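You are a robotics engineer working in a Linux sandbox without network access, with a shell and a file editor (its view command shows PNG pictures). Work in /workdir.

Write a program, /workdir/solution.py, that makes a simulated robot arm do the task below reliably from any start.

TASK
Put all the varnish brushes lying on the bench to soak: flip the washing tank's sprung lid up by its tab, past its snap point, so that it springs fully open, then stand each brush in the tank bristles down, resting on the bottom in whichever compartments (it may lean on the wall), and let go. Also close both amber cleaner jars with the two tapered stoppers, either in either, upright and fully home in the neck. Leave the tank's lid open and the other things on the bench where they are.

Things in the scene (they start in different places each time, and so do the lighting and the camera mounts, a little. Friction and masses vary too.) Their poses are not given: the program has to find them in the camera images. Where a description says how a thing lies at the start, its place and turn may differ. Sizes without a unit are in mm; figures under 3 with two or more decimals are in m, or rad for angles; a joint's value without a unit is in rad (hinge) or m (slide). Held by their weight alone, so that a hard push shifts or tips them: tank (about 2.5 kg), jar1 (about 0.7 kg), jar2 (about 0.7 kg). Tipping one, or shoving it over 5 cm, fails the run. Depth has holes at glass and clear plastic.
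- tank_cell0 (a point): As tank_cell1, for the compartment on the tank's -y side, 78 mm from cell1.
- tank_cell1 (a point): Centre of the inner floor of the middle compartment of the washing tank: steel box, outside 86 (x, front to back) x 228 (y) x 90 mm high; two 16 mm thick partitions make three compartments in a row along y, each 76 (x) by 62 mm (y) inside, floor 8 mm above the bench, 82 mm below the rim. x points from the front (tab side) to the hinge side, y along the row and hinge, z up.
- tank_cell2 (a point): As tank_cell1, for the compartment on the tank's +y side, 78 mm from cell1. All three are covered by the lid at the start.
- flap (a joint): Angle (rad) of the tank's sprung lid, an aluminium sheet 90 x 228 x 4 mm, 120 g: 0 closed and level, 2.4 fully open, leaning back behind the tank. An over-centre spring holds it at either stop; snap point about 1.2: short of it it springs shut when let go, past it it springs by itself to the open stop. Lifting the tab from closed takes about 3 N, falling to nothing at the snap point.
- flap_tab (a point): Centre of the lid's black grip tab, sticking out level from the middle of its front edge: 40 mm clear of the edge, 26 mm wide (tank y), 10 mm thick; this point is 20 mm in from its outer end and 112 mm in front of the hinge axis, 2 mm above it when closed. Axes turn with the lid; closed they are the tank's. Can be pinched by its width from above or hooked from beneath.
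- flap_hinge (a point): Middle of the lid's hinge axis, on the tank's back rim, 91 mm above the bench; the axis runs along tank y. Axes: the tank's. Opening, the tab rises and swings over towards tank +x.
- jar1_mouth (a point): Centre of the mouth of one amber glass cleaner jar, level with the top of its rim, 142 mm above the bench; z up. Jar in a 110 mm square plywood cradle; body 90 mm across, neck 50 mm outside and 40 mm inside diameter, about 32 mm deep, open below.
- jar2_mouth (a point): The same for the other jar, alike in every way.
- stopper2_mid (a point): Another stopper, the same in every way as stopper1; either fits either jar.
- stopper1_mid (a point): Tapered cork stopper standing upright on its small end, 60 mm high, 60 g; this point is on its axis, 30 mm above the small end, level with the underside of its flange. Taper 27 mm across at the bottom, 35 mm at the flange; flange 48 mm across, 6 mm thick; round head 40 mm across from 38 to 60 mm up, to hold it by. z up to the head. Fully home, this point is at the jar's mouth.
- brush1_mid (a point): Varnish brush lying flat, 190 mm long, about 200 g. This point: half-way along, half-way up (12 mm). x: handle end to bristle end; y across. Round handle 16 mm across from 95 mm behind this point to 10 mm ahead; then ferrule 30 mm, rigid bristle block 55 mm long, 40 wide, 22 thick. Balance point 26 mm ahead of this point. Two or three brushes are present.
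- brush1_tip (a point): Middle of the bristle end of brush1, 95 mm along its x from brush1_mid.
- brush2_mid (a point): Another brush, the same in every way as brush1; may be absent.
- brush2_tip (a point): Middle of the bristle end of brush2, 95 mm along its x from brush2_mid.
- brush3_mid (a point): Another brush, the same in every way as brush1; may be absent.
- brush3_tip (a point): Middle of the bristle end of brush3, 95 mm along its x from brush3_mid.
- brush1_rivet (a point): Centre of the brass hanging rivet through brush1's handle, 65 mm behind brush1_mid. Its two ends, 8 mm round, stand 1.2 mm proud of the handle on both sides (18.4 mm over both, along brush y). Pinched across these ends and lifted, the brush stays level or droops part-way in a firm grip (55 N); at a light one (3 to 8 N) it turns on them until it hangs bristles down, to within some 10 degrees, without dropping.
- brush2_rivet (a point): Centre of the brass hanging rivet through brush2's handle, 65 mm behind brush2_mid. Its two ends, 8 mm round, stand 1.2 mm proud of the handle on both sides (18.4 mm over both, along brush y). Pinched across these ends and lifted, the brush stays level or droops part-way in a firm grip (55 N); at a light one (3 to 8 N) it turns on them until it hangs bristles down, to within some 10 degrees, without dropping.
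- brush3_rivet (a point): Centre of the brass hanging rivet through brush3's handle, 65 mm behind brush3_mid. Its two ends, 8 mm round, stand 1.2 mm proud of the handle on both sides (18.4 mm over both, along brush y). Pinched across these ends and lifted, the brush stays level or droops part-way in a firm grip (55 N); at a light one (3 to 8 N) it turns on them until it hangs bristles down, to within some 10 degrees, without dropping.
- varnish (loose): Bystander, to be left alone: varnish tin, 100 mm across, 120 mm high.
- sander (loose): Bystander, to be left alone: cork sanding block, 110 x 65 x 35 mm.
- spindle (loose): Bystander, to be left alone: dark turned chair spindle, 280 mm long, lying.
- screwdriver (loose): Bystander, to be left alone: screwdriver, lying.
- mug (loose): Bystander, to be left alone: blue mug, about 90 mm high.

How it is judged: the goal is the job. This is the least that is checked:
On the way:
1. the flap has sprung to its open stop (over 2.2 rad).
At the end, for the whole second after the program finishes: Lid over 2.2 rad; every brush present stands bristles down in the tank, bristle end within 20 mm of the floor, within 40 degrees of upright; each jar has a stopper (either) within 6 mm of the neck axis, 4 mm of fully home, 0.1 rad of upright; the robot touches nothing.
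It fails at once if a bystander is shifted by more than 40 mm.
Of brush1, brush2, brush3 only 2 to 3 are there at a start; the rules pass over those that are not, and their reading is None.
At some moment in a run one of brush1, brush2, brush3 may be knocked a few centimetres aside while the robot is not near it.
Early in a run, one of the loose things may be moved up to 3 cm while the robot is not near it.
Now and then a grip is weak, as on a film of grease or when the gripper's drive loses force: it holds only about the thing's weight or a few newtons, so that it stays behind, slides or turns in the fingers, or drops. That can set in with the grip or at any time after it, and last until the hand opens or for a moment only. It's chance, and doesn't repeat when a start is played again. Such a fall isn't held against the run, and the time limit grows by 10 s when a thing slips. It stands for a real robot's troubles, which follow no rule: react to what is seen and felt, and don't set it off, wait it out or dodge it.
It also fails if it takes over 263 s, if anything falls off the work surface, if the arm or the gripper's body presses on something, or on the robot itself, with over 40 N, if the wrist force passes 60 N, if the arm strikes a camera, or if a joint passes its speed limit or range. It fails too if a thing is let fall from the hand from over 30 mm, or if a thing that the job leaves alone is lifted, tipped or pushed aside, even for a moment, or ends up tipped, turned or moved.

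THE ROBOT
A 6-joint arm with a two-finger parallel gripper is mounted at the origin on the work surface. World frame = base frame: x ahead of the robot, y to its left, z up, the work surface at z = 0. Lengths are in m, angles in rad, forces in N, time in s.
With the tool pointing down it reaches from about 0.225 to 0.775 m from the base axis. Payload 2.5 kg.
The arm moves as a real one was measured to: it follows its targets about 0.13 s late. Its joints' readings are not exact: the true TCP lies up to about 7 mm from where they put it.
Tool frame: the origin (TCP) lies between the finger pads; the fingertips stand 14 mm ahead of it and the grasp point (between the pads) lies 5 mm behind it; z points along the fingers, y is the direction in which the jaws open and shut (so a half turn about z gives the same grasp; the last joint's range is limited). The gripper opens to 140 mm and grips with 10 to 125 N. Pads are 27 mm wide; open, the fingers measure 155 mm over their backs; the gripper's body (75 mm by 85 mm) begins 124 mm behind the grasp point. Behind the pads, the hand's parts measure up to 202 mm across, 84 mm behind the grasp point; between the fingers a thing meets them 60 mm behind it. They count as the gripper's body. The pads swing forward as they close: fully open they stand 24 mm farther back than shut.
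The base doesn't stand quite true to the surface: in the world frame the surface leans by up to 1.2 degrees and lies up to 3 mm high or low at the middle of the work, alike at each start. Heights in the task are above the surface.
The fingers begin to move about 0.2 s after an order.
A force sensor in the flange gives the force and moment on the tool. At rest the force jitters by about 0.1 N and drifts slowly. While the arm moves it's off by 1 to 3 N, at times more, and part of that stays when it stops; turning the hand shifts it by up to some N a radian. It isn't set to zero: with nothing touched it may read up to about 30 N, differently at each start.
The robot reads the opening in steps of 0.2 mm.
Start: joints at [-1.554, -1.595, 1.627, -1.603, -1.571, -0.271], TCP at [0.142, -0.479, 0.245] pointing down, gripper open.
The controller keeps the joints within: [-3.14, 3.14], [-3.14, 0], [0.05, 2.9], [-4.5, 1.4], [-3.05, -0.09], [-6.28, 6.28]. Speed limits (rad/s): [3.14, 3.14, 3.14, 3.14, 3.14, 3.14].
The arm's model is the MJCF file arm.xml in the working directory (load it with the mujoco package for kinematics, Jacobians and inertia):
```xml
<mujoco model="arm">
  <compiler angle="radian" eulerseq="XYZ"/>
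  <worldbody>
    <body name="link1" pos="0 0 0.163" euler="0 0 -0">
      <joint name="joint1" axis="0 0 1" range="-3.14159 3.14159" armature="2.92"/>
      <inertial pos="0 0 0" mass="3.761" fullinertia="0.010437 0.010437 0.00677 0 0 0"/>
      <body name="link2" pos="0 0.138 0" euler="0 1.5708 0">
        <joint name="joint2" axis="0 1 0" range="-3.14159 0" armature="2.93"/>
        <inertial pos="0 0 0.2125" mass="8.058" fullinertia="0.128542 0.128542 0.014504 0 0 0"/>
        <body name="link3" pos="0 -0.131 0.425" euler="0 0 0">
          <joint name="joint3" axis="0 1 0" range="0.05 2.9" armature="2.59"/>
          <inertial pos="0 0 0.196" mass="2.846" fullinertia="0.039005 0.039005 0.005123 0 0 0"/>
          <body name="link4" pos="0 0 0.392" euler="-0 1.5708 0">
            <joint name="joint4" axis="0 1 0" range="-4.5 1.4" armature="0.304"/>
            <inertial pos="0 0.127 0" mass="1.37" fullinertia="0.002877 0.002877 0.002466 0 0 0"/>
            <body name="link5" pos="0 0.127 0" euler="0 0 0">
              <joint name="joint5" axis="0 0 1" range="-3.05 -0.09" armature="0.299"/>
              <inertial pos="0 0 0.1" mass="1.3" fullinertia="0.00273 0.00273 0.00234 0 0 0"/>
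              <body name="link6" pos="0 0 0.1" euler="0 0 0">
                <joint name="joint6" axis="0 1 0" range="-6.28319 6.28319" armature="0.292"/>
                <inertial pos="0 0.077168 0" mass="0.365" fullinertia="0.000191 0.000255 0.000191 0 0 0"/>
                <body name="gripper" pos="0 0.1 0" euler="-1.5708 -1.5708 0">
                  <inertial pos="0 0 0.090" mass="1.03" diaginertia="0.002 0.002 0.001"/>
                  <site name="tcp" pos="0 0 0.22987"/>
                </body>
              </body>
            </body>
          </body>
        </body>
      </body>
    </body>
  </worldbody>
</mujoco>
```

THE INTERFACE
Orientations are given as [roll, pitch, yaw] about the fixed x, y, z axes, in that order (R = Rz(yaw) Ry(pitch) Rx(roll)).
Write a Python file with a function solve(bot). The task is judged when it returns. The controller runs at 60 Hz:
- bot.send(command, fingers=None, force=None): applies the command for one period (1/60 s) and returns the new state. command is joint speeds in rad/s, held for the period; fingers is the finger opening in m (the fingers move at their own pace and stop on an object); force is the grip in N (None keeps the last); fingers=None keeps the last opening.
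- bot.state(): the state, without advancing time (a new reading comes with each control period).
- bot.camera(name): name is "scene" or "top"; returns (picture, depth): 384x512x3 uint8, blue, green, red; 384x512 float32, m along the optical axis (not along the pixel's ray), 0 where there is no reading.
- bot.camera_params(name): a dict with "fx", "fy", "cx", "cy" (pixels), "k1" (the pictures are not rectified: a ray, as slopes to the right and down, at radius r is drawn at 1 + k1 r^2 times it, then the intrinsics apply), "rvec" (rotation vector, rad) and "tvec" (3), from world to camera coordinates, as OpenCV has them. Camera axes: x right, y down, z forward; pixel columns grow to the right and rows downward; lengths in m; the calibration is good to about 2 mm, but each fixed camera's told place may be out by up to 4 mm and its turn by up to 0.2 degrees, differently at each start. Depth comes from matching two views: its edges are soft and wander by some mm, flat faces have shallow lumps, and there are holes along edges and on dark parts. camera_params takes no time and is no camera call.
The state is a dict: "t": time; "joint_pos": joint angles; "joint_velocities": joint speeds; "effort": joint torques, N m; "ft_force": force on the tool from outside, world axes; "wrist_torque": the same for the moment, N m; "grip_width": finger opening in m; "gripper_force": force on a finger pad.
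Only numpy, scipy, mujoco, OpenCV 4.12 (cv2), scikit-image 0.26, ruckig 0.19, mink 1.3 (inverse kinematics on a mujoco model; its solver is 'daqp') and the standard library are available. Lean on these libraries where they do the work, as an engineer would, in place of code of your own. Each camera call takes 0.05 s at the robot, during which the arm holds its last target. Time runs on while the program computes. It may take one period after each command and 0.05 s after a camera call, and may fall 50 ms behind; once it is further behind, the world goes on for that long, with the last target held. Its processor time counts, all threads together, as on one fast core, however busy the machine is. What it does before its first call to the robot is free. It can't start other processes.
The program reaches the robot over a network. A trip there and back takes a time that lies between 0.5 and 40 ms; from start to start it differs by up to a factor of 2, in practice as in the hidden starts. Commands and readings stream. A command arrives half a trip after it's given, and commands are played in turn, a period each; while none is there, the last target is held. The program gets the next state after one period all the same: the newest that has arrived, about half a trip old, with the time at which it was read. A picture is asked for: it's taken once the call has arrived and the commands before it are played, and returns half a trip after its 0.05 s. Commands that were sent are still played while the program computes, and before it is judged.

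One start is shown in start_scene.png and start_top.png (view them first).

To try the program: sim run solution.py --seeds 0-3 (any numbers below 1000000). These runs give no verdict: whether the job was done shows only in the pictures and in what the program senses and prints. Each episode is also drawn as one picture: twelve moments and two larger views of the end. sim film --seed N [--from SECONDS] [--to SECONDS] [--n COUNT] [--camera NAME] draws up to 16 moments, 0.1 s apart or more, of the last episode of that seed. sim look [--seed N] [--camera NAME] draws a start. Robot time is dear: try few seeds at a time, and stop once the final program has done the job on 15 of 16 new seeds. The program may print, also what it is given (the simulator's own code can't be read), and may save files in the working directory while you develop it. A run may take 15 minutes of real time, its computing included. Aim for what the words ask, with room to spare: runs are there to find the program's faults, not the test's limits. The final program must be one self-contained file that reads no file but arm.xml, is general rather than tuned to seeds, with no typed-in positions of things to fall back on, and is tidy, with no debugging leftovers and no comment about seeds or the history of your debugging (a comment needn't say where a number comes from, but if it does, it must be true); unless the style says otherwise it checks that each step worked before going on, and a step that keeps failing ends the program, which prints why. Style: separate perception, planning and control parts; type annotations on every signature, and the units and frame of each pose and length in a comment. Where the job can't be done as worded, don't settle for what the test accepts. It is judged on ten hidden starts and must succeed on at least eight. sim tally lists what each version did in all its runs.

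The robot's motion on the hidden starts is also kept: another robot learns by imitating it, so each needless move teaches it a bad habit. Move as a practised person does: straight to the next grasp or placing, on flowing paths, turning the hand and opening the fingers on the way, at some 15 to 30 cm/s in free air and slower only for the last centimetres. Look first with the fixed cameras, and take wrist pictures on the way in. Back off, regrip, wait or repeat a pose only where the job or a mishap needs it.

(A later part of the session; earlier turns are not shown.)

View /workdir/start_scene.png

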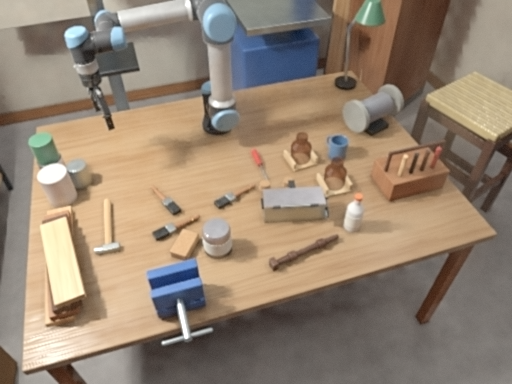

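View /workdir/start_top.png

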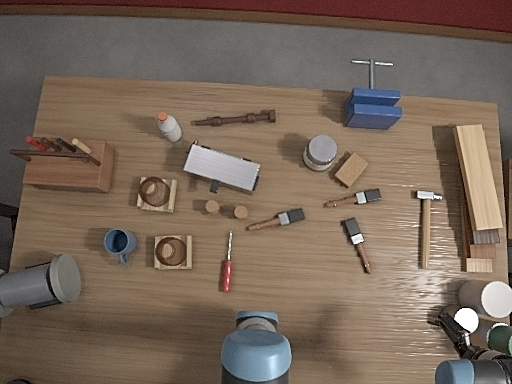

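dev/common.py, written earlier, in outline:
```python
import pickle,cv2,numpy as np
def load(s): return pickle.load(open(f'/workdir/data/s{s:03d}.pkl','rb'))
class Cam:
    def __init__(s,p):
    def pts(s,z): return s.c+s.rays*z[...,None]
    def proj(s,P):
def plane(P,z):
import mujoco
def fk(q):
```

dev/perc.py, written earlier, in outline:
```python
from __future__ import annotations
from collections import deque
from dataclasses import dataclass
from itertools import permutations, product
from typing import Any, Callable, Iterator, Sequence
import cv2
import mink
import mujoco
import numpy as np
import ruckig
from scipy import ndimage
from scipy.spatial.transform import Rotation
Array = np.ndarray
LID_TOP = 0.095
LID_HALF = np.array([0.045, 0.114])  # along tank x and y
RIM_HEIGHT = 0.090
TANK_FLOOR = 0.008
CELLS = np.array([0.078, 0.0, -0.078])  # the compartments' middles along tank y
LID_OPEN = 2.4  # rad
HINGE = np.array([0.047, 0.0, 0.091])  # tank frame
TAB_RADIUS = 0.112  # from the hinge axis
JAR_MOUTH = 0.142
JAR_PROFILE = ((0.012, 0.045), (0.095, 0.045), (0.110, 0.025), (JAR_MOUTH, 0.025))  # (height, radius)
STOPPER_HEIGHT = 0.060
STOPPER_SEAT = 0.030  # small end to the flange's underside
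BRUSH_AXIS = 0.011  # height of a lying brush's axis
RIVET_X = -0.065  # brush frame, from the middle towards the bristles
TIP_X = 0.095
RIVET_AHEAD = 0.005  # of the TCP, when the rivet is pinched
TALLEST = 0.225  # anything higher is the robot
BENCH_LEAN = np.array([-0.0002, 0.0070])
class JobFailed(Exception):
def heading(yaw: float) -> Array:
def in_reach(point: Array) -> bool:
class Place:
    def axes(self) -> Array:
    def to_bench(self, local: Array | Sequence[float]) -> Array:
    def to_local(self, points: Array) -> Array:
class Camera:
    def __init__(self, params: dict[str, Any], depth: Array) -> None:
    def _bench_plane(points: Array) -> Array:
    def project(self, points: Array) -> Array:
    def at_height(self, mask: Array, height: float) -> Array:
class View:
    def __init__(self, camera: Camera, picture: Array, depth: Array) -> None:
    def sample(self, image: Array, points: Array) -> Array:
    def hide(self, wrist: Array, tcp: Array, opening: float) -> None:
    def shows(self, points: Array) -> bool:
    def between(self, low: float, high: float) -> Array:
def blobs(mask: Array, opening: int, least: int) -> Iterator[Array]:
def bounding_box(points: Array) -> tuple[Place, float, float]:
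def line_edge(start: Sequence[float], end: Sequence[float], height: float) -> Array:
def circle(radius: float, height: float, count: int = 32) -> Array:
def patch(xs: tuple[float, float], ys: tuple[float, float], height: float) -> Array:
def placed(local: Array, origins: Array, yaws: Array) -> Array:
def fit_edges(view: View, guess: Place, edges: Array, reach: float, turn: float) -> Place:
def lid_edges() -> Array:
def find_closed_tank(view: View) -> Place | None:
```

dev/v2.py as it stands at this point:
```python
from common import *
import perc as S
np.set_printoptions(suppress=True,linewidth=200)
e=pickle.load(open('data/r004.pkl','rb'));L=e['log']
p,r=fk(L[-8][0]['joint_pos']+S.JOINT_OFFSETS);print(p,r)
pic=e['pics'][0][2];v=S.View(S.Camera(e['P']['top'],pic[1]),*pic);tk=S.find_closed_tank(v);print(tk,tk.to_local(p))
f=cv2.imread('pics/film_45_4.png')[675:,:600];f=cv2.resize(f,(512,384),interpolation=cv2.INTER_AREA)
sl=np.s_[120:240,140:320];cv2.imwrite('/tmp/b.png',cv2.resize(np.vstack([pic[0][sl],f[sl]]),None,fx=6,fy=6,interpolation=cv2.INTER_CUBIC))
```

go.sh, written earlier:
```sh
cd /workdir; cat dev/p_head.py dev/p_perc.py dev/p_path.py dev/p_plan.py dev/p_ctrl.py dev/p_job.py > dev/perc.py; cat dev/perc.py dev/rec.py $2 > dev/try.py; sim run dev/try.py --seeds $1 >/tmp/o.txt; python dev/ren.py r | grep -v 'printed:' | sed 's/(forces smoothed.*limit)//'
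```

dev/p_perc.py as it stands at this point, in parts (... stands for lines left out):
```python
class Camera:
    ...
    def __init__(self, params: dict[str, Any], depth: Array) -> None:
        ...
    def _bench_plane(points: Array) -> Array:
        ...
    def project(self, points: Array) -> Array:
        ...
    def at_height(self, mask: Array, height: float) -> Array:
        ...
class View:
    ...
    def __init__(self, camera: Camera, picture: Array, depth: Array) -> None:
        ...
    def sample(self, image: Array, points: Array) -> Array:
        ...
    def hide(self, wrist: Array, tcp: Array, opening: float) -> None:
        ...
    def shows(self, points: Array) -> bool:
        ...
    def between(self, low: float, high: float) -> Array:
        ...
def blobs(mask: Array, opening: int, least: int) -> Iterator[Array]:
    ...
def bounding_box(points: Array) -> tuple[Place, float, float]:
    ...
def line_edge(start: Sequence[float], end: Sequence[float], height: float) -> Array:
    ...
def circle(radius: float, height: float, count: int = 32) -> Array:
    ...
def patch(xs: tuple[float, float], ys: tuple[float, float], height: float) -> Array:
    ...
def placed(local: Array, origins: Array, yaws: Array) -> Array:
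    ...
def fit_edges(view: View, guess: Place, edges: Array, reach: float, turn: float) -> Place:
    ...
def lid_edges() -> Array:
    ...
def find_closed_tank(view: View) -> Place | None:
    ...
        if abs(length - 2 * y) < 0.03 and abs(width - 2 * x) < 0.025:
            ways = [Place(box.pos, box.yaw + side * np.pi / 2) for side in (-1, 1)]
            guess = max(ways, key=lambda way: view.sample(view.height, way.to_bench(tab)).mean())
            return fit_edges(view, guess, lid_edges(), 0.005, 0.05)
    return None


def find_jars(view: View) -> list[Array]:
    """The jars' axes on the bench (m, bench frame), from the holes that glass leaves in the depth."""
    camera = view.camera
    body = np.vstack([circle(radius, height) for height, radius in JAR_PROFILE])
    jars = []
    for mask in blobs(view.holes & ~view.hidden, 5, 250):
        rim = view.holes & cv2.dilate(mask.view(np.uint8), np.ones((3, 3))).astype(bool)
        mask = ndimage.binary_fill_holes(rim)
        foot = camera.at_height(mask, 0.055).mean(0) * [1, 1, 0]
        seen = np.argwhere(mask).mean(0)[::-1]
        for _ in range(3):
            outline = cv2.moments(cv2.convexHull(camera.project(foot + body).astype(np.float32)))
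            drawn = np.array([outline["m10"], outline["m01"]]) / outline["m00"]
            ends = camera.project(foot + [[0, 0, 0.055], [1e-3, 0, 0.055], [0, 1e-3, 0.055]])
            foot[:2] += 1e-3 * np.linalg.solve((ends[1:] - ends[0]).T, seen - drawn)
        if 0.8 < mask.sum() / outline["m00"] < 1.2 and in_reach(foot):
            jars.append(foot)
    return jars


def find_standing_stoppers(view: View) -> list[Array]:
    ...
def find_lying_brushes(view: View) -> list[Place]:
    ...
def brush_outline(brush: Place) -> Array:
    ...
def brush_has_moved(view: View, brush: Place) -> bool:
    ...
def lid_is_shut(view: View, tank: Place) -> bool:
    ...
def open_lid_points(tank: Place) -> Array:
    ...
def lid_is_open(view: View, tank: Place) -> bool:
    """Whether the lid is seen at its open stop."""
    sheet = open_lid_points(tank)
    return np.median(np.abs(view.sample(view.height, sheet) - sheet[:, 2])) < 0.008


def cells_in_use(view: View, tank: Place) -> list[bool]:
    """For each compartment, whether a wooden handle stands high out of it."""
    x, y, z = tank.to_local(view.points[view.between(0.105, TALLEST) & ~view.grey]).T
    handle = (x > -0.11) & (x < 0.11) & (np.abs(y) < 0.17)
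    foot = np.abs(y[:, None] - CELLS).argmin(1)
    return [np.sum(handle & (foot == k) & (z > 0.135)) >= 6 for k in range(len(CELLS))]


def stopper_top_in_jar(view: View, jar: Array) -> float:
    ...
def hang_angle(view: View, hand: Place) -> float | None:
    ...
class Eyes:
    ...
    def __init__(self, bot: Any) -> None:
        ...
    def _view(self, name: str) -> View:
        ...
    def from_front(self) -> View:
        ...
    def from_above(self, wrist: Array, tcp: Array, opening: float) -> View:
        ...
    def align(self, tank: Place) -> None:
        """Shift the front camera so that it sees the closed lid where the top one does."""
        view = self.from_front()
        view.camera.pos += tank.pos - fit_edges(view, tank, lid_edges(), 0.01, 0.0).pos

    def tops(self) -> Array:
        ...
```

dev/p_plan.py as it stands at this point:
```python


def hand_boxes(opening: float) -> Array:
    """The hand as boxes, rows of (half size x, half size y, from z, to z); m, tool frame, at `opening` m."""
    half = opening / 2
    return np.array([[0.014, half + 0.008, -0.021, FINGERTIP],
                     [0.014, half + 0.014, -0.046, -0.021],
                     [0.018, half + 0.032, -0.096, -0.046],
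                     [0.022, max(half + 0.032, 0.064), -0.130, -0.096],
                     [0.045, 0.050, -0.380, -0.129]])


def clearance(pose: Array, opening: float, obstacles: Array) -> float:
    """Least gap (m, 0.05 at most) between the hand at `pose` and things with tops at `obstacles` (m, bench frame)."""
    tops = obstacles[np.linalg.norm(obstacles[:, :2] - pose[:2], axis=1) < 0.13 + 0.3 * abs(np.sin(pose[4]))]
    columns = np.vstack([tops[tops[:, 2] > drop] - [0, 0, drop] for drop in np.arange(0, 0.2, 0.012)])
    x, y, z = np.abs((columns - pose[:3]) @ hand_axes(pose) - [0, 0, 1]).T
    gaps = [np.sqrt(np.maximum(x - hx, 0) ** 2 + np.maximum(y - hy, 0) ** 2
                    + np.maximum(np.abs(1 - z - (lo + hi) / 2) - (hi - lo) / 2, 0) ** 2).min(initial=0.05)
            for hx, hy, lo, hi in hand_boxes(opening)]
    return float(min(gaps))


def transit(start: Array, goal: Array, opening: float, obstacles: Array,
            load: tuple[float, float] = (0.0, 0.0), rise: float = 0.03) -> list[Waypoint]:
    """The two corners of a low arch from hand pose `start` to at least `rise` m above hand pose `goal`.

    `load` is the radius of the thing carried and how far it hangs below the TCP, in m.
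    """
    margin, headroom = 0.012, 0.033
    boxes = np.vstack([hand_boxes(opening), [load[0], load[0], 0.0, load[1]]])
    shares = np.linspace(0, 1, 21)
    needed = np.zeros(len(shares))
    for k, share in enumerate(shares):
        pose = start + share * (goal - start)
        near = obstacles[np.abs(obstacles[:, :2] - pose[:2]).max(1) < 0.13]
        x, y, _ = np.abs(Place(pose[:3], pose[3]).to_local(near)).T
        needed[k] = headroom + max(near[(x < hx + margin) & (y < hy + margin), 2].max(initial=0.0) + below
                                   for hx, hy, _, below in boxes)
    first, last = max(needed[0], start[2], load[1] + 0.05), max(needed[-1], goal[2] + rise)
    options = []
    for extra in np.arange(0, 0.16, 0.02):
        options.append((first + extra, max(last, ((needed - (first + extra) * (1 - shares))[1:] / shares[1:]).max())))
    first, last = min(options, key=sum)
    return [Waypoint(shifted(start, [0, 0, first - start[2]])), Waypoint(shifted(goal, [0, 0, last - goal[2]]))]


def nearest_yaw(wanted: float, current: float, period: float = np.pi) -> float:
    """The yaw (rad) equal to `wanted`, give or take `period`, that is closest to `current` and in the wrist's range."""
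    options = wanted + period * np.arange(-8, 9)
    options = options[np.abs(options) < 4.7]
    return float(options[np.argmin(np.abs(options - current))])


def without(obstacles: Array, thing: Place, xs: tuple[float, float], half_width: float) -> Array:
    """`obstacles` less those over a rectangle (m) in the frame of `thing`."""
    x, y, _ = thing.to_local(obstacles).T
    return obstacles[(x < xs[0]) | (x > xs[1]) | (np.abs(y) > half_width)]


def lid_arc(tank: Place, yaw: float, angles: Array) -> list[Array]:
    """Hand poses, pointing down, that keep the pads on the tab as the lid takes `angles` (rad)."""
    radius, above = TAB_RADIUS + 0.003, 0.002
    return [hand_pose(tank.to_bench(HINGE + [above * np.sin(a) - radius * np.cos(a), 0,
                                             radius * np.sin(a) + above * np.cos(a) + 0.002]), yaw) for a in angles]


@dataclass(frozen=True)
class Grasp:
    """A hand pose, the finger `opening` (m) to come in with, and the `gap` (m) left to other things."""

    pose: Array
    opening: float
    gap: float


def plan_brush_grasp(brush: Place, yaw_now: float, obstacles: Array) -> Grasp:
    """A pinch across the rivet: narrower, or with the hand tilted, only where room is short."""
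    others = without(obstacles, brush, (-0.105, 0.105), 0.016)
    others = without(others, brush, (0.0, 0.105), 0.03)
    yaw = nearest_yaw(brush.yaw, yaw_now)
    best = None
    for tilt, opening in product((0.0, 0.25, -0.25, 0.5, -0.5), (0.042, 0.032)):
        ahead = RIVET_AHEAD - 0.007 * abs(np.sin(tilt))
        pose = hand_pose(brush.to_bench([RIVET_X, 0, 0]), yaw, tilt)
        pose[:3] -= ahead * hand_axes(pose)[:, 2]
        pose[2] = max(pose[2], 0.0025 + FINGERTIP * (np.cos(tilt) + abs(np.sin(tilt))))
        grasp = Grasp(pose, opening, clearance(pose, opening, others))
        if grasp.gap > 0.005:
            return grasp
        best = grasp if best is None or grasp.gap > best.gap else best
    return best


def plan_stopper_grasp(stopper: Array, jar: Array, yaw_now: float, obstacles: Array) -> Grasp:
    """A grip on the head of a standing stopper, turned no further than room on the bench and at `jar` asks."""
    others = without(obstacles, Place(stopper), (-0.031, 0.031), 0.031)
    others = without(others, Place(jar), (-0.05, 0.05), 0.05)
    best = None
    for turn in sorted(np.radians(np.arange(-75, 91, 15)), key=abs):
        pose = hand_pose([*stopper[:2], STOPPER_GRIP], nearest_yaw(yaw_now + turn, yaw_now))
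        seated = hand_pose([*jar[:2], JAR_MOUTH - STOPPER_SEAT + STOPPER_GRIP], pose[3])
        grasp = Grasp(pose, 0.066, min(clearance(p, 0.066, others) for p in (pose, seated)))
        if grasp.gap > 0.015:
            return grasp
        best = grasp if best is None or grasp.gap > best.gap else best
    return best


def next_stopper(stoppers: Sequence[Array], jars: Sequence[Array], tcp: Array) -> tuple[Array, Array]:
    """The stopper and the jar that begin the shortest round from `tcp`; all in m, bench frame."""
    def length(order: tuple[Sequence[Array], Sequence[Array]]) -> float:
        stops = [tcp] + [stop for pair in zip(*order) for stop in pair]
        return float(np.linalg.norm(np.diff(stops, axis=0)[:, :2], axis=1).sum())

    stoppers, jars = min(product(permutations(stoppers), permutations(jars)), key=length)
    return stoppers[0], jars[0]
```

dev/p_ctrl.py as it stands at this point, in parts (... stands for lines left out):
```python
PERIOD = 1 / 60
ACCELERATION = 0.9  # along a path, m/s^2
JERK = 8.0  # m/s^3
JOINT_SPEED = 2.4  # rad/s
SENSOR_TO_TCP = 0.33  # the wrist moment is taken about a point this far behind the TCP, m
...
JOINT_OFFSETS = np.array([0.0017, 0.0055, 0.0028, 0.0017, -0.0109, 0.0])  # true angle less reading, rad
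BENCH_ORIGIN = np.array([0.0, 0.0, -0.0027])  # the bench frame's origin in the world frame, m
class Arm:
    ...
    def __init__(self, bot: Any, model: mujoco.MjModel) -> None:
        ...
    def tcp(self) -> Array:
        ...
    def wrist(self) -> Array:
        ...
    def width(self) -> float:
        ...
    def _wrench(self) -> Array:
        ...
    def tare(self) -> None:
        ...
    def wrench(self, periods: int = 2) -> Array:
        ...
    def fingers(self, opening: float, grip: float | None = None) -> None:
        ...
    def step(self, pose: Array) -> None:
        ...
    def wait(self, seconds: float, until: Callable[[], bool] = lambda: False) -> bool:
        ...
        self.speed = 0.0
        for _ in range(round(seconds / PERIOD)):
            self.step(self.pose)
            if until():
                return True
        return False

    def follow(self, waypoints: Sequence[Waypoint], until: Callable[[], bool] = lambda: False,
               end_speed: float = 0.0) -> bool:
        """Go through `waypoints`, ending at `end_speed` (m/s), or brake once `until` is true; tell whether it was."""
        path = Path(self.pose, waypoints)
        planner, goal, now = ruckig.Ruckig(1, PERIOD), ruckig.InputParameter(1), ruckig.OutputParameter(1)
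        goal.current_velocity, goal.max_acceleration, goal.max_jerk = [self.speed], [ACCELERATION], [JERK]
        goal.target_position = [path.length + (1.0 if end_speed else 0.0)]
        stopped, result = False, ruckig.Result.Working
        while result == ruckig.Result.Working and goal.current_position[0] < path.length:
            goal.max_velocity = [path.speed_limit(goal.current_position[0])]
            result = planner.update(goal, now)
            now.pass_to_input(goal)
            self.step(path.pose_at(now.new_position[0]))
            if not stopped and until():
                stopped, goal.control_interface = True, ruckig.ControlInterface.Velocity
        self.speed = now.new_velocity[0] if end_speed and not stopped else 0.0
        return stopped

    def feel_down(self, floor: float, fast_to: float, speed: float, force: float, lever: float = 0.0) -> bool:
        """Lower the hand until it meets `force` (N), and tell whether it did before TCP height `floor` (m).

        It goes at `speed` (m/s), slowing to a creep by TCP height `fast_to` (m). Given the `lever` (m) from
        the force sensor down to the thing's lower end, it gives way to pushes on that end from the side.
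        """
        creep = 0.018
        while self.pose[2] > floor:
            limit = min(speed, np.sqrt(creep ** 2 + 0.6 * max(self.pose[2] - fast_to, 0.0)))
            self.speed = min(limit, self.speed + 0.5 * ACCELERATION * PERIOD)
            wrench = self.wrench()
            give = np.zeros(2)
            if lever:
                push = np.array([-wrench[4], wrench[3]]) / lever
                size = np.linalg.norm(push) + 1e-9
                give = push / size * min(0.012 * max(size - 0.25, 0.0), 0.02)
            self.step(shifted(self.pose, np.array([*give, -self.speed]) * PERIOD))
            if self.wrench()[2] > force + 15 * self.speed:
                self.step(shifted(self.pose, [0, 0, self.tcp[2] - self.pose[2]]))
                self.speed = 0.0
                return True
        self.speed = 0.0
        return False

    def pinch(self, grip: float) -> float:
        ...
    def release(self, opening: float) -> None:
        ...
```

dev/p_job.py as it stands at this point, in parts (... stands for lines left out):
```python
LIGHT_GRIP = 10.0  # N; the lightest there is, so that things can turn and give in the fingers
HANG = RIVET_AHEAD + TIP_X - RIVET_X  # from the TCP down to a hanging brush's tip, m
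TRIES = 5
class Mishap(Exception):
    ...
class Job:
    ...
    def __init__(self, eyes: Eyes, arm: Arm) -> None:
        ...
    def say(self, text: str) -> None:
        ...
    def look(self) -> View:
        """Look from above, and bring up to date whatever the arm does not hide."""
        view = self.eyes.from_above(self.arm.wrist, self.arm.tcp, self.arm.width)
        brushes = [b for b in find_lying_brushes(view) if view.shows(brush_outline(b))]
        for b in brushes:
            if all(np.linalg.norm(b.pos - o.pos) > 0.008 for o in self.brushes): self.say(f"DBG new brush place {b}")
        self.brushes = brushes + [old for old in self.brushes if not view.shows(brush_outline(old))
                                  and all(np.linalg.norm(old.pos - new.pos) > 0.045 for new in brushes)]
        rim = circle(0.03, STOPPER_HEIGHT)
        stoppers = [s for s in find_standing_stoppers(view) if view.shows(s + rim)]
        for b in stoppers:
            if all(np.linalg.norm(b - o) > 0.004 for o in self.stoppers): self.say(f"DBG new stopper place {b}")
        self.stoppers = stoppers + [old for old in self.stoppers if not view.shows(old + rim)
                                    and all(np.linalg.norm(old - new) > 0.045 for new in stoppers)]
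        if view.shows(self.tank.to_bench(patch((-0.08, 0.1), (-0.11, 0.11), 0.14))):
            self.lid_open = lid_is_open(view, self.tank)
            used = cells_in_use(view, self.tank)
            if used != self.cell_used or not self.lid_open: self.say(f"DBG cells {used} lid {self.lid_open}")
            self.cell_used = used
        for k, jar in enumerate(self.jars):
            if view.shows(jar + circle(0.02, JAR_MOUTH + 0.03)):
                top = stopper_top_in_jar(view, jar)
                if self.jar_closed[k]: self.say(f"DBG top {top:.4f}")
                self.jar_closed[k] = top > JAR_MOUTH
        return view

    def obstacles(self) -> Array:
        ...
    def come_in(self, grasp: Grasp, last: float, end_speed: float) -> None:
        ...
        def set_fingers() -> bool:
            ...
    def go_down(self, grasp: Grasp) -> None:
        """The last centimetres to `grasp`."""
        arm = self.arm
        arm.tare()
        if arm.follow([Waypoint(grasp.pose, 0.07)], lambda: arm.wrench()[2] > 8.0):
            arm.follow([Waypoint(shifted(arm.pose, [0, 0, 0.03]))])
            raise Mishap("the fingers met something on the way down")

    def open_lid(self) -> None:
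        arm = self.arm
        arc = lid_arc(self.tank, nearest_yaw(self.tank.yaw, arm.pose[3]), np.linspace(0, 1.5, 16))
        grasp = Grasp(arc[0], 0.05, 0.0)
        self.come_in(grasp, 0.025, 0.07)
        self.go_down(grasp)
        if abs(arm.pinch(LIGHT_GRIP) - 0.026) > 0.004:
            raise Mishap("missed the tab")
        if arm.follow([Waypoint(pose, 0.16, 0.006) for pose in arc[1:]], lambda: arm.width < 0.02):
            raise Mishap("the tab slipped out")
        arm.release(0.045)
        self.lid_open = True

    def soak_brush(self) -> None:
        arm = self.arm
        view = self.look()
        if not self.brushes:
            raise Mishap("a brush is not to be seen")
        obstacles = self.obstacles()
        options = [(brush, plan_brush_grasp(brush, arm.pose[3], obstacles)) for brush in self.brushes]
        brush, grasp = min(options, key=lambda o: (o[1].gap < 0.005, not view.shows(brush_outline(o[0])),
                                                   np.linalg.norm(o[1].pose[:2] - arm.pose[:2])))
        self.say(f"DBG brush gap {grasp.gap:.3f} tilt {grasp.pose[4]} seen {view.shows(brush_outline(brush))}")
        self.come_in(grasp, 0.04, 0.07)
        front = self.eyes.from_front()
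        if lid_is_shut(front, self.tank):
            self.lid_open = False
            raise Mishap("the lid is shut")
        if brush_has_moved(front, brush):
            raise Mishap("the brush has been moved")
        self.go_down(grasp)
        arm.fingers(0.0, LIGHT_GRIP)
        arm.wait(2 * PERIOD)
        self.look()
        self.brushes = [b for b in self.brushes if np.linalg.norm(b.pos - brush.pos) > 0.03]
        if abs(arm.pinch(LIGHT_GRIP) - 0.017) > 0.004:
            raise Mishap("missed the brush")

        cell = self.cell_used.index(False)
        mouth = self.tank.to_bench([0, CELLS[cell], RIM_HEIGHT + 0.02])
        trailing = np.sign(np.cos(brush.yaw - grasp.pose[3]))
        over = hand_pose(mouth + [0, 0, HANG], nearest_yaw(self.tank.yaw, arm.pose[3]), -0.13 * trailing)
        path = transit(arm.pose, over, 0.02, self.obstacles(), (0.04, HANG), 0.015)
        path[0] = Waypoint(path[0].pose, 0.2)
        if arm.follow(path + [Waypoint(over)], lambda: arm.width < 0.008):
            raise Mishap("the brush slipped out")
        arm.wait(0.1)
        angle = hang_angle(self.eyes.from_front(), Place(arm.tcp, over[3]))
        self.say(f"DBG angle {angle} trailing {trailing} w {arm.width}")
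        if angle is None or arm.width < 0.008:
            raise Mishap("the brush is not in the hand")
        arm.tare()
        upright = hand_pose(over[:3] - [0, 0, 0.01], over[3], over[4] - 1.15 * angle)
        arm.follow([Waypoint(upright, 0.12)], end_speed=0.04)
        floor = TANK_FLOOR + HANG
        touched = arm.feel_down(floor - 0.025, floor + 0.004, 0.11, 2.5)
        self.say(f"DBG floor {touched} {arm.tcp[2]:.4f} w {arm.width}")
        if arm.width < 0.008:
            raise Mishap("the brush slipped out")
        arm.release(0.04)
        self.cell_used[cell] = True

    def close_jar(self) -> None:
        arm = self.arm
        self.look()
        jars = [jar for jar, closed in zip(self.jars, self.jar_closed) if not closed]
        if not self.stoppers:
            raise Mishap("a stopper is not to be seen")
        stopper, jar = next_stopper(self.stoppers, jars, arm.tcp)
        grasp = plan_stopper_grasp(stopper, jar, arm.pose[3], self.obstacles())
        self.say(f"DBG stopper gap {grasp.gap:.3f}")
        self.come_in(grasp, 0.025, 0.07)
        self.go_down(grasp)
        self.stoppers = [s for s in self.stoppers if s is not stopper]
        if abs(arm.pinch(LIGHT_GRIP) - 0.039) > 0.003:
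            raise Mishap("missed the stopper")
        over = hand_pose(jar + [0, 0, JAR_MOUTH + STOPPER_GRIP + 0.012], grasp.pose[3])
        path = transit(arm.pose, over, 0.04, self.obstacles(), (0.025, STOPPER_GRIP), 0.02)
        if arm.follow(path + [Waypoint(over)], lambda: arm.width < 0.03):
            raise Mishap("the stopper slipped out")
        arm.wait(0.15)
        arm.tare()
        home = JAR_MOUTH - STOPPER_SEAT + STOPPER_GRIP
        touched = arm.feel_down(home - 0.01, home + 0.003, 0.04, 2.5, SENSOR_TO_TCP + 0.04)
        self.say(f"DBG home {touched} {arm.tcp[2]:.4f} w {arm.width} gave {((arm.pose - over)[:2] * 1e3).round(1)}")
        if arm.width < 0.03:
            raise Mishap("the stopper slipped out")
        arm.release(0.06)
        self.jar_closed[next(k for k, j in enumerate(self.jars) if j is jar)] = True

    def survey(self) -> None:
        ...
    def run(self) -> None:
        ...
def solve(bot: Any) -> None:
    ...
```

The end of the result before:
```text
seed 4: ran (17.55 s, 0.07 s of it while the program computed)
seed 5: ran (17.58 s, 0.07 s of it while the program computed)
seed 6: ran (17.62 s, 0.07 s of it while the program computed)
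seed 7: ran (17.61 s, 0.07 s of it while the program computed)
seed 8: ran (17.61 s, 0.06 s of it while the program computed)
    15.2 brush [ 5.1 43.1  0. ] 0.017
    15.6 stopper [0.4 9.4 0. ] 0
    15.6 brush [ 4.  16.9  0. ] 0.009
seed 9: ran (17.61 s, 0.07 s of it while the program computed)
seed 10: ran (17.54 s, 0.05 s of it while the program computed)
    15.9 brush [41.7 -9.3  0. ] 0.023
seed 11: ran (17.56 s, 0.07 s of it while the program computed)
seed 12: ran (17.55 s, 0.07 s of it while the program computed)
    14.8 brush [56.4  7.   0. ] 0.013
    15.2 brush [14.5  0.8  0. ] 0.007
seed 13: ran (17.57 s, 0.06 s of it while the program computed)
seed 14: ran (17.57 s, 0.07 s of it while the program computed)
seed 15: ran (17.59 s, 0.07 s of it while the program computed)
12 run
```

```bash
cd /workdir; sim film --seed 4 --from 0 --to 3.3 --n 12 --camera top
```

```text
picture: /workdir/pics/part_1_4.png
```

View /workdir/pics/part_1_4.png

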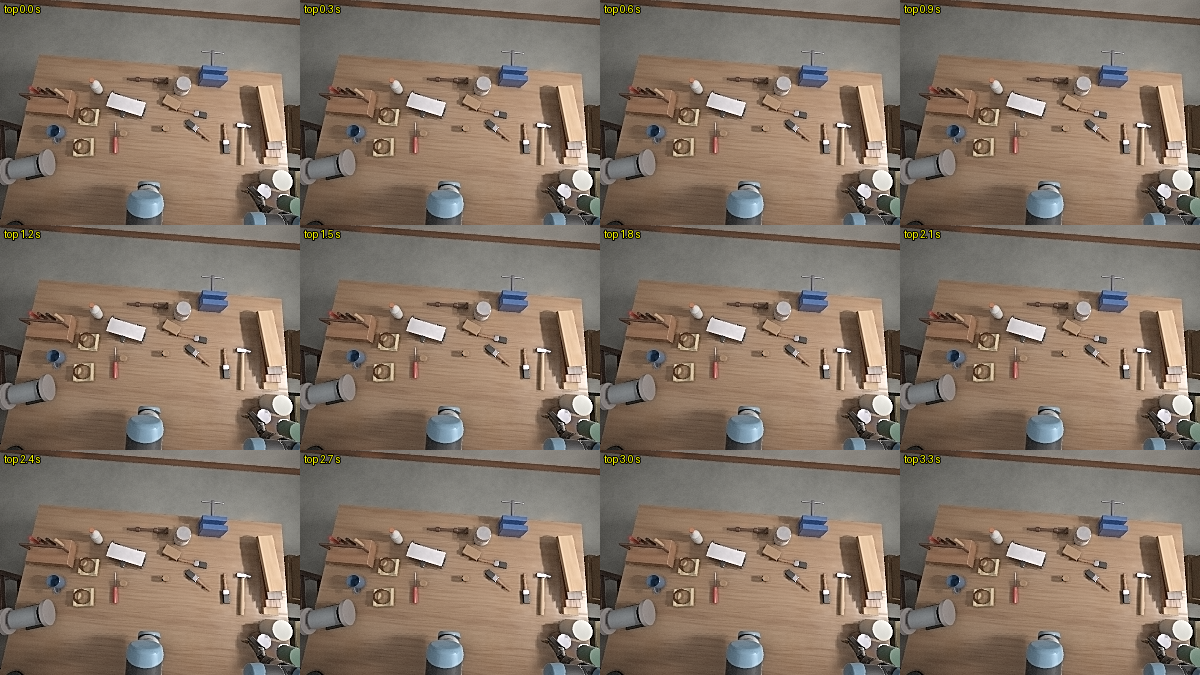

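```bash
cd /workdir; python - <<'E'
import cv2,numpy as np
f=cv2.imread('pics/film_45_4.png')
T=[f[r*225:(r+1)*225,c*300:(c+1)*300][90:150,140:220] for r in range(3) for c in range(4)]
for i,t in enumerate(T):
    m=cv2.matchTemplate(cv2.resize(t,None,fx=4,fy=4),cv2.resize(T[0],None,fx=4,fy=4)[95:160,50:215],cv2.TM_SQDIFF);print(round(i*.38,1),cv2.minMaxLoc(m)[2])
E
```

```text
0.0 (50, 95)
0.4 (50, 95)
0.8 (50, 95)
1.1 (50, 95)
1.5 (50, 95)
1.9 (50, 95)
2.3 (50, 95)
2.7 (50, 95)
3.0 (50, 95)
3.4 (50, 95)
3.8 (57, 89)
4.2 (57, 89)
```

```bash
cd /workdir; cat > dev/v2.py <<'E'
from common import *
import perc as S
np.set_printoptions(suppress=True,linewidth=200)
e=pickle.load(open('data/r004.pkl','rb'));L=e['log'];s0=L[-70][0]
for s,f in L[-62:-18:2]: print(round(s['t'],3),fk(s['joint_pos']+S.JOINT_OFFSETS)[0].round(4),f,s['grip_width'],round(s['gripper_force'],1),(s['ft_force']-s0['ft_force']).round(1),(s['wrist_torque']-s0['wrist_torque']).round(2))
E
python dev/v2.py
```

```text
3.142 [0.5224 0.1219 0.1549] 0.05 0.049946000000000004 0.0 [0.3 0.7 1.3] [ 0.04 -0.01 -0.01]
3.175 [0.527  0.1292 0.1538] 0.05 0.049946000000000004 0.0 [ 1.2 -0.7  1.3] [ 0.03 -0.04 -0.  ]
3.208 [0.5315 0.1363 0.1528] 0.05 0.049946000000000004 0.0 [2.7 0.  0.9] [ 0.05 -0.06 -0.01]
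3.242 [0.5359 0.1433 0.1518] 0.05 0.049946000000000004 0.0 [ 1.   0.3 -1.1] [ 0.07 -0.06 -0.01]
3.275 [0.5401 0.1499 0.1507] 0.05 0.049946000000000004 0.0 [ 2.2 -0.   0.8] [ 0.1  -0.07 -0.02]
3.308 [0.544  0.1561 0.1497] 0.05 0.049946000000000004 0.0 [ 2.3 -0.8  1.7] [ 0.1  -0.09 -0.01]
3.342 [0.5476 0.1617 0.1486] 0.05 0.049946000000000004 0.0 [ 2.2 -1.1  0.8] [ 0.08 -0.08 -0.01]
3.375 [0.5508 0.1669 0.1474] 0.05 0.049946000000000004 0.0 [2.3 0.7 0.8] [ 0.08 -0.07 -0.01]
3.408 [0.5538 0.1717 0.1461] 0.05 0.049946000000000004 0.0 [ 2.3 -0.6  1.1] [ 0.06 -0.07 -0.01]
3.442 [0.5566 0.1761 0.1445] 0.05 0.049946000000000004 0.0 [ 2.6 -0.7  0.7] [ 0.07 -0.06 -0.01]
3.475 [0.5592 0.1802 0.1427] 0.05 0.049946000000000004 0.0 [ 1.8 -0.4  0.3] [ 0.1  -0.08 -0.01]
3.508 [0.5616 0.184  0.1406] 0.05 0.049946000000000004 0.0 [1.2 0.1 2. ] [ 0.09 -0.09 -0.01]
3.542 [0.5636 0.1873 0.1384] 0.05 0.049946000000000004 0.0 [1.7 0.3 0.4] [ 0.11 -0.1  -0.01]
3.575 [0.5653 0.1899 0.1361] 0.05 0.049946000000000004 0.0 [2.3 0.  0.9] [ 0.11 -0.11 -0.02]
3.608 [0.5665 0.192  0.1339] 0.05 0.049946000000000004 0.0 [2.2 1.4 0.5] [ 0.12 -0.11 -0.  ]
3.642 [0.5674 0.1936 0.132 ] 0.05 0.049946000000000004 0.0 [ 2.1  1.4 -0.7] [ 0.1  -0.1  -0.02]
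3.675 [0.5681 0.1948 0.1303] 0.05 0.049946000000000004 0.0 [ 1.  -0.  -0.4] [ 0.07 -0.07 -0.02]
3.708 [0.5687 0.1956 0.1287] 0.05 0.049946000000000004 0.0 [ 1.1 -0.2  1.3] [ 0.04 -0.04 -0.02]
3.742 [0.5692 0.1963 0.127 ] 0.05 0.049946000000000004 0.0 [ 1.4 -0.1  1.1] [ 0.06 -0.04 -0.01]
3.775 [0.5696 0.1969 0.1252] 0.05 0.049946000000000004 0.0 [1.4 0.3 1.4] [ 0.07 -0.06 -0.02]
3.808 [0.5697 0.1972 0.1231] 0.05 0.049946000000000004 0.0 [ 0.9 -0.9  0.8] [ 0.03 -0.03 -0.02]
3.842 [0.5699 0.1974 0.121 ] 0.05 0.049946000000000004 0.0 [1.  0.1 1.5] [ 0.06 -0.04 -0.02]
```

```bash
cd /workdir; python - <<'E'
s=open('dev/p_perc.py').read()
a=s.index("def find_jars")
s=s[:a]+'''def fit_heights(view: View, guess: Place, model: Array, reach: float) -> Place:
    """The shift of `guess` by up to `reach` m at which the depth best agrees with `model` (n, 3; m, thing's frame)."""
    steps = np.arange(-reach, reach + 1e-6, 0.004)
    origins = guess.pos + np.stack(np.meshgrid(steps, steps, [0.0]), -1).reshape(-1, 3)
    heights = view.sample(view.height, origins[:, None] + model @ guess.axes.T)
    return Place(origins[np.argmin(np.minimum(np.abs(heights - model[:, 2]), 0.03).sum(1))], guess.yaw)


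def follow_closed_tank(view: View, tank: Place) -> Place:
    """Where the closed tank is, given that it is within some 3 cm of `tank`."""
    guess = tank
    for mask in blobs(view.between(LID_TOP - 0.02, LID_TOP + 0.015) & view.grey, 7, 400):
        points = tank.to_local(view.camera.at_height(mask, LID_TOP))
        low, high = np.percentile(points, [3, 97], axis=0)
        if np.hypot(*(low + high)[:2] / 2) < 0.045 and abs(high[1] - low[1] - 0.214) < 0.025:
            guess = Place(tank.to_bench((low + high) / 2 * [1, 1, 0]), tank.yaw)
    return fit_edges(view, guess, lid_edges(), 0.006, 0.05)


def follow_open_tank(view: View, tank: Place) -> Place:
    """Where the open tank is, given that it is within some 3 cm of `tank`."""
    x, y = 0.043, LID_HALF[1]
    lid = tank.to_local(open_lid_points(tank))[::9]
    walls = [patch((-0.03, 0.03), (side, side), RIM_HEIGHT) for side in (-0.039, 0.039)]
    floors = [patch((0.0, 0.02), (cell - 0.015, cell + 0.015), TANK_FLOOR)[::3] for cell in CELLS]
    guess = fit_heights(view, tank, np.vstack([lid, *walls, *floors]), 0.032)
    top_x, top_z = HINGE[0] - 0.092 * np.cos(LID_OPEN), HINGE[2] + 0.092 * np.sin(LID_OPEN)
    edges = np.vstack([line_edge((top_x, -y), (top_x, y), top_z), line_edge((-x, -y), (-x, y), RIM_HEIGHT)]
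                      + [line_edge((-0.035, side), (0.035, side), RIM_HEIGHT) for side in (-y, -0.047, -0.031, 0.031, 0.047, y)])
    return fit_edges(view, guess, edges, 0.005, 0.04)


'''+s[a:]
s=s.replace("view.camera.pos += tank.pos - fit_edges(view, tank, lid_edges(), 0.01, 0.0).pos","view.camera.pos += tank.pos - follow_closed_tank(view, tank).pos")
s=s.replace("return np.median(np.abs(view.sample(view.height, sheet) - sheet[:, 2])) < 0.008","return bool(np.median(np.abs(view.sample(view.height, sheet) - sheet[:, 2])) < 0.008)")
s=s.replace("return [np.sum(handle & (foot == k) & (z > 0.135)) >= 6 for","return [bool(np.sum(handle & (foot == k) & (z > 0.135)) >= 6) for")
open('dev/p_perc.py','w').write(s)
E
cat dev/p_head.py dev/p_perc.py dev/p_path.py dev/p_plan.py dev/p_ctrl.py > dev/perc.py
cat > dev/v2.py <<'E'
from common import *
import perc as S,time
np.set_printoptions(suppress=True,linewidth=200);rng=np.random.default_rng(0)
jit=lambda t:S.Place(t.pos+np.r_[rng.uniform(-.022,.022,2),0],t.yaw+rng.uniform(-.03,.03))
for s in range(20):
    d=load(s);V=[S.View(S.Camera(d[n+'_p'],d[n][0][1]),*d[n][0]) for n in('top','scene')]
    tk=S.find_closed_tank(V[0]);r=[S.follow_closed_tank(V[1],jit(tk)) for _ in range(4)]
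    print(s,[np.r_[(t.pos-tk.pos)[:2]*1e3,(t.yaw-tk.yaw)*100].round(1).tolist() for t in r])
for sd in range(4):
    e=pickle.load(open(f'data/r{sd:03d}.pkl','rb'));cam=S.Camera(e['P']['top'],e['pics'][0][2][1]);tk=S.find_closed_tank(S.View(cam,*e['pics'][0][2]))
    for n,s,pic in e['pics'][2:]:
        if n!='top': continue
        p,r=fk(s['joint_pos']);v=S.View(cam,*pic);v.hide(p-.33*r[:,2],p,.04)
        if v.shows(tk.to_bench(S.patch((-.05,.1),(-.11,.11),.1))):
            t0=time.process_time();r=[S.follow_open_tank(v,jit(tk)) for _ in range(3)]
            print(sd,round(s['t']),[np.r_[tk.to_local(t.pos)[:2]*1e3,(t.yaw-tk.yaw)*100].round(1).tolist() for t in r],S.lid_is_open(v,tk),S.cells_in_use(v,tk),round((time.process_time()-t0)/3,3))
E
python dev/v2.py
```

```text
0 [[-0.3, -0.0, 0.2], [-0.4, -0.4, 0.2], [-0.6, -0.1, 0.3], [-0.5, -0.2, 0.2]]
1 [[0.3, -2.6, -0.4], [0.1, -2.3, -0.7], [0.2, -2.5, -0.8], [0.4, -2.3, -0.9]]
2 [[-1.8, -1.7, -0.6], [-1.8, -1.6, 0.2], [-1.3, -1.9, 0.2], [-1.3, -1.8, 0.2]]
3 [[-1.2, -3.8, 0.6], [-0.7, -4.3, -0.4], [-0.7, -4.3, -0.5], [-0.7, -4.1, 0.1]]
4 [[-0.3, -1.7, -0.1], [-0.4, -2.1, 0.1], [-0.4, -1.9, 1.3], [-0.4, -1.6, 0.1]]
5 [[3.9, -2.8, 2.5], [3.9, -2.8, 2.2], [3.8, -3.1, 2.3], [3.6, -3.0, 2.5]]
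6 [[5.4, -3.5, -0.6], [5.4, -3.8, 0.3], [5.6, -3.5, -0.4], [5.2, -3.5, -0.3]]
7 [[11.3, -0.2, -1.1], [11.0, -0.5, -0.2], [11.3, -0.2, -0.2], [11.4, -0.4, -0.9]]
8 [[0.3, 5.3, 0.5], [-0.1, 4.7, 0.0], [0.5, 4.7, 0.5], [0.3, 5.3, 0.7]]
9 [[-0.2, -7.3, 0.0], [-0.1, -7.4, -0.1], [0.2, -7.4, -0.2], [-0.2, -7.1, -0.6]]
10 [[2.2, 5.3, -1.1], [2.2, 5.5, -0.6], [1.9, 5.5, -0.9], [2.3, 5.5, -1.0]]
11 [[-2.7, -2.9, -0.1], [-2.6, -2.7, -0.1], [-2.6, -2.9, 0.1], [-2.6, -2.8, -0.1]]
12 [[0.4, 0.6, 0.9], [0.6, 0.6, 0.8], [0.2, 0.6, 0.7], [0.4, 0.9, 0.8]]
13 [[0.5, -3.5, 0.4], [0.6, -4.3, 0.3], [0.5, -3.8, 0.3], [0.7, -3.8, 0.1]]
14 [[2.4, -9.3, 0.9], [2.4, -9.5, 0.9], [2.2, -9.5, -0.2], [2.3, -9.3, 0.9]]
15 [[7.2, -5.9, -1.3], [7.1, -5.9, -0.9], [6.9, -6.0, -1.2], [7.1, -6.0, -1.7]]
16 [[7.0, 0.7, -1.6], [7.0, 0.4, -1.7], [6.9, 0.6, -1.7], [6.7, 0.9, -2.1]]
17 [[2.6, -3.5, 0.3], [2.7, -3.8, 0.3], [2.6, -3.7, 0.1], [2.7, -3.9, 0.2]]
18 [[9.4, -1.1, -0.2], [8.9, -0.9, -0.7], [9.1, -1.0, -0.8], [9.2, -1.0, -0.6]]
19 [[-0.2, -3.9, 0.4], [-0.3, -3.6, 0.1], [-0.0, -3.8, -0.7], [-0.5, -4.0, -0.6]]
0 19 [[1.7, -0.4, -0.5], [1.9, -0.2, -0.7], [1.8, -0.4, -0.8]] True [True, False, False] 0.015
0 32 [[1.9, -0.1, -0.8], [1.8, -0.1, -0.6], [1.9, -0.1, -0.7]] True [True, True, False] 0.016
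0 37 [[1.8, -0.2, -0.6], [1.7, -0.0, -0.7], [1.8, -0.2, -0.7]] True [True, True, False] 0.017
0 39 [[1.9, -0.1, -0.6], [1.7, -0.2, -0.5], [1.9, -0.0, -0.7]] True [True, True, False] 0.016
0 43 [[1.8, -0.0, -0.5], [1.8, -0.0, -0.5], [1.8, -0.1, -0.7]] True [True, True, False] 0.016
1 10 [[0.9, 2.2, -1.3], [0.8, 2.0, -1.1], [0.8, 2.2, -1.0]] True [False, False, False] 0.015
2 9 [[2.5, 1.0, -1.0], [2.5, 0.8, -1.2], [2.6, 0.8, -1.2]] True [False, False, False] 0.016
3 9 [[0.8, -0.4, -0.9], [0.9, -0.3, -1.0], [1.1, -0.3, -1.0]] True [False, False, False] 0.016
```

```bash
cd /workdir; python - <<'E'
s=open('dev/p_plan.py').read()
s=s.replace("TAB_RADIUS + 0.003","TAB_RADIUS + 0.006")
s=s.replace('''def lid_arc(tank: Place, yaw: float, angles: Array) -> list[Array]:
    """Hand poses, pointing down, that keep the pads on the tab as the lid takes `angles` (rad)."""
''','''def lid_arc(tank: Place, yaw_now: float) -> list[Array]:
    """Hand poses, pointing down, that keep the pads on the tab from shut to well past the snap point."""
    yaw, angles = nearest_yaw(tank.yaw, yaw_now), np.linspace(0, 1.5, 16)
''')
open('dev/p_plan.py','w').write(s)
s=open('dev/p_ctrl.py').read()
s=s.replace('''    def feel_down(''','''    def move_guarded(self, waypoint: Waypoint, force: float) -> bool:
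        """Go straight to `waypoint`, but stop dead on an upward push of `force` (N); tell whether one came."""
        self.tare()
        for _ in self._travel(Path(self.pose, [waypoint]), 0.0):
            if self.wrench(1)[2] > force:
                self._stop_dead(0.002)
                return True
        return False

    def _stop_dead(self, back: float) -> None:
        """Drop the lead that the orders have over the arm, and go `back` m up."""
        self.step(hand_pose(self.tcp + [0, 0, back], *self.pose[3:]))
        self.speed = 0.0

    def feel_down(''').replace('''                self.step(shifted(self.pose, [0, 0, self.tcp[2] - self.pose[2]]))
                self.speed = 0.0
''','''                self._stop_dead(0.0)
''')
a=s.index("    def follow(");b=s.index("    def move_guarded")
s=s[:a]+'''    def _travel(self, path: Path, end_speed: float) -> Iterator[ruckig.InputParameter]:
        """Step along `path`, to end at `end_speed` (m/s); yields the motion's settings after each period."""
        generator, motion, now = ruckig.Ruckig(1, PERIOD), ruckig.InputParameter(1), ruckig.OutputParameter(1)
        motion.current_velocity, motion.max_acceleration, motion.max_jerk = [self.speed], [ACCELERATION], [JERK]
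        motion.target_position = [path.length + (1.0 if end_speed else 0.0)]
        result = ruckig.Result.Working
        while result == ruckig.Result.Working and motion.current_position[0] < path.length:
            motion.max_velocity = [path.speed_limit(motion.current_position[0])]
            result = generator.update(motion, now)
            now.pass_to_input(motion)
            self.speed = max(now.new_velocity[0], 0.0)
            self.step(path.pose_at(now.new_position[0]))
            yield motion

    def follow(self, waypoints: Sequence[Waypoint], until: Callable[[], bool] = lambda: False,
               end_speed: float = 0.0) -> bool:
        """Go through `waypoints`, to end at `end_speed` (m/s), or brake once `until` is true; tell whether it was."""
        braking = False
        for motion in self._travel(Path(self.pose, waypoints), end_speed):
            if not braking and until():
                braking, motion.control_interface = True, ruckig.ControlInterface.Velocity
        return braking

'''+s[b:]
open('dev/p_ctrl.py','w').write(s)
s=open('dev/p_job.py').read()
s=s.replace('''        arm.tare()
        if arm.follow([Waypoint(grasp.pose, 0.07)], lambda: arm.wrench()[2] > 8.0):
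            arm.follow([Waypoint(shifted(arm.pose, [0, 0, 0.03]))])
''','''        aside = (grasp.pose - arm.pose)[:2]
        if np.linalg.norm(aside) > 0.004:
            arm.wait(PERIOD)
            arm.follow([Waypoint(shifted(arm.pose, [*aside, 0.0]), 0.15)])
        if arm.move_guarded(Waypoint(grasp.pose, 0.06), 7.0):
''')
s=s.replace('''        arc = lid_arc(self.tank, nearest_yaw(self.tank.yaw, arm.pose[3]), np.linspace(0, 1.5, 16))
        grasp = Grasp(arc[0], 0.05, 0.0)
        self.come_in(grasp, 0.025, 0.07)
        self.go_down(grasp)
''','''        self.come_in(Grasp(lid_arc(self.tank, arm.pose[3])[0], 0.05), 0.032, 0.05)
        tank = follow_closed_tank(self.eyes.from_front(), self.tank)
        self.say(f"DBG tank shift {((tank.pos - self.tank.pos) * 1e3).round(1)} {tank.yaw - self.tank.yaw:.3f}")
        if np.linalg.norm(tank.pos - self.tank.pos) > 0.003:
            self.tank = tank
        arc = lid_arc(self.tank, arm.pose[3])
        self.go_down(Grasp(arc[0], 0.05))
''')
s=s.replace("0.025, 0.07)","0.025, 0.06)").replace("0.04, 0.07)","0.035, 0.05)")
s=s.replace('''        if view.shows(self.tank.to_bench(patch((-0.08, 0.1), (-0.11, 0.11), 0.14))):
            self.lid_open = lid_is_open(view, self.tank)
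''','''        if view.shows(self.tank.to_bench(patch((-0.05, 0.1), (-0.11, 0.11), 0.11))):
            closed = find_closed_tank(view)
            tank = closed or follow_open_tank(view, self.tank)
            if np.linalg.norm(tank.pos - self.tank.pos) > 0.004:
                self.say(f"DBG tank moved {((tank.pos - self.tank.pos) * 1e3).round(1)} {tank.yaw - self.tank.yaw:.3f}")
                self.tank = tank
            self.lid_open = lid_is_open(view, self.tank)
''')
s=s.replace('''        for k, jar in enumerate(self.jars):
            if view.shows''','''        for seen in find_jars(view):
            k = int(np.argmin(np.linalg.norm(np.array(self.jars) - seen, axis=1)))
            if not self.jar_closed[k] and view.shows(seen + circle(0.055, 0.06)):
                if np.linalg.norm(seen - self.jars[k]) > 0.001: self.say(f"DBG jar moved {((seen - self.jars[k]) * 1e3).round(1)}")
                self.jars[k] = seen
        for k, jar in enumerate(self.jars):
            if view.shows''')
open('dev/p_job.py','w').write(s)
s=open('dev/p_plan.py').read()
s=s.replace("    gap: float\n","    gap: float = np.inf\n")
open('dev/p_plan.py','w').write(s)
E
bash dev/go.sh 1-4
```

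```text
seed 1: ran (50.21 s, 0.28 s of it while the program computed)
  peaks : {'wrist_N': 8.56, 'joint_speed': 0.3}
       3.9 s  DBG tank shift [ 1.  -1.2  0. ] 0.007
       6.6 s  DBG brush gap 0.019 tilt 0.0 seen True
      14.4 s  DBG angle -0.04433115737335255 trailing -1.0 w 0.017459
      15.9 s  DBG floor True 0.1734 w 0.017459
      16.2 s  DBG brush gap 0.050 tilt 0.0 seen True
      24.5 s  DBG angle -0.14786155226051126 trailing 1.0 w 0.017459
      26.5 s  DBG floor True 0.1728 w 0.017459
      26.7 s  DBG stopper gap 0.037
      30.9 s  MISHAP the stopper slipped out
      33.8 s  DBG new stopper place [0.54526878 0.06417848 0.        ]
      33.8 s  DBG stopper gap 0.032
      41.0 s  DBG home True 0.1656 w 0.038233 gave [ 0.5 -2.2]
      41.3 s  DBG stopper gap 0.050
      47.8 s  DBG home True 0.1656 w 0.038233 gave [ 0.6 -2.4]
      48.7 s  DBG top 0.1727
      48.7 s  DBG end [0.1675, 0.1642] [True, True, False] True [True, True]
seed 2: ran (41.64 s, 0.28 s of it while the program computed)
  peaks : {'wrist_N': 12.2, 'joint_speed': 0.34}
       3.2 s  DBG tank shift [-0.6 -0.   0. ] 0.002
       5.9 s  DBG brush gap 0.022 tilt 0.0 seen True
      13.9 s  DBG angle -0.026466966998514273 trailing 1.0 w 0.017459
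      15.5 s  DBG floor True 0.1726 w 0.017459
      15.7 s  DBG brush gap 0.050 tilt 0.0 seen True
      23.0 s  DBG angle -0.11223828484797052 trailing -1.0 w 0.017459
      24.9 s  DBG floor True 0.1733 w 0.017459
      25.1 s  DBG stopper gap 0.027
      32.5 s  DBG home True 0.1653 w 0.038233 gave [ 0.6 -1.4]
      32.7 s  DBG stopper gap 0.037
      39.3 s  DBG home True 0.1658 w 0.038233 gave [-0.1 -0.4]
      40.2 s  DBG end [0.1729, 0.1676] [True, True, False] True [True, True]
seed 3: ran (52.82 s, 0.23 s of it while the program computed)
  peaks : {'wrist_N': 12.8, 'joint_speed': 0.33}
       4.0 s  DBG tank shift [-0.3  0.5  0. ] -0.010
       6.7 s  DBG brush gap 0.031 tilt 0.0 seen True
      13.5 s  DBG angle -0.06780573570493661 trailing -1.0 w 0.017459
      15.0 s  DBG floor True 0.1762 w 0.017459
      15.2 s  DBG brush gap 0.019 tilt 0.0 seen True
      23.0 s  DBG angle -0.019138745523852006 trailing -1.0 w 0.017459
      24.6 s  DBG floor True 0.1733 w 0.017459
      24.8 s  DBG brush gap 0.050 tilt 0.0 seen True
      33.1 s  DBG angle 0.02450923296362514 trailing -1.0 w 0.017459
      34.6 s  DBG floor True 0.1727 w 0.017459
      34.9 s  DBG stopper gap 0.030
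      42.1 s  DBG home True 0.1722 w 0.038012000000000004 gave [-0.1 -1.5]
      42.4 s  DBG stopper gap 0.036
      50.4 s  DBG home True 0.1655 w 0.038233 gave [ 0.9 -1.4]
      51.4 s  DBG top 0.1735
      51.4 s  DBG end [0.1712, 0.1701] [True, True, True] True [True, True]
seed 4: ran (54.48 s, 0.26 s of it while the program computed)
  peaks : {'wrist_N': 8.79, 'joint_speed': 0.7}
       3.9 s  DBG tank shift [-9.2 15.9  0. ] -0.009
       7.1 s  DBG brush gap 0.013 tilt 0.0 seen True
      15.0 s  DBG angle -0.09651215622341891 trailing 1.0 w 0.017459
      16.8 s  DBG floor True 0.1730 w 0.017459
      17.0 s  DBG brush gap 0.050 tilt 0.0 seen True
      25.6 s  DBG angle -0.06687785959027541 trailing 1.0 w 0.017459
      27.3 s  DBG floor True 0.1728 w 0.017459
      27.5 s  DBG brush gap 0.049 tilt 0.0 seen True
      35.9 s  DBG angle 0.03194918295432836 trailing -1.0 w 0.017459
      37.5 s  DBG floor True 0.1724 w 0.017459
      37.8 s  DBG stopper gap 0.019
      45.3 s  DBG home True 0.1658 w 0.038233 gave [-0.1 -0.1]
      45.5 s  DBG stopper gap 0.031
      52.1 s  DBG home True 0.1655 w 0.038233 gave [ 0.1 -1.2]
      53.0 s  DBG tank moved [ 9.3 -2.5  0. ] -0.000
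      53.0 s  DBG top 0.1701
      53.0 s  DBG end [0.1723, 0.1639] [True, True, True] True [True, True]
seed 1 drawn, picture: /workdir/pics/film_61_1.png
seed 2 drawn, picture: /workdir/pics/film_61_2.png
seed 3 drawn, picture: /workdir/pics/film_61_3.png
seed 4 drawn, picture: /workdir/pics/film_61_4.png
4 run
```

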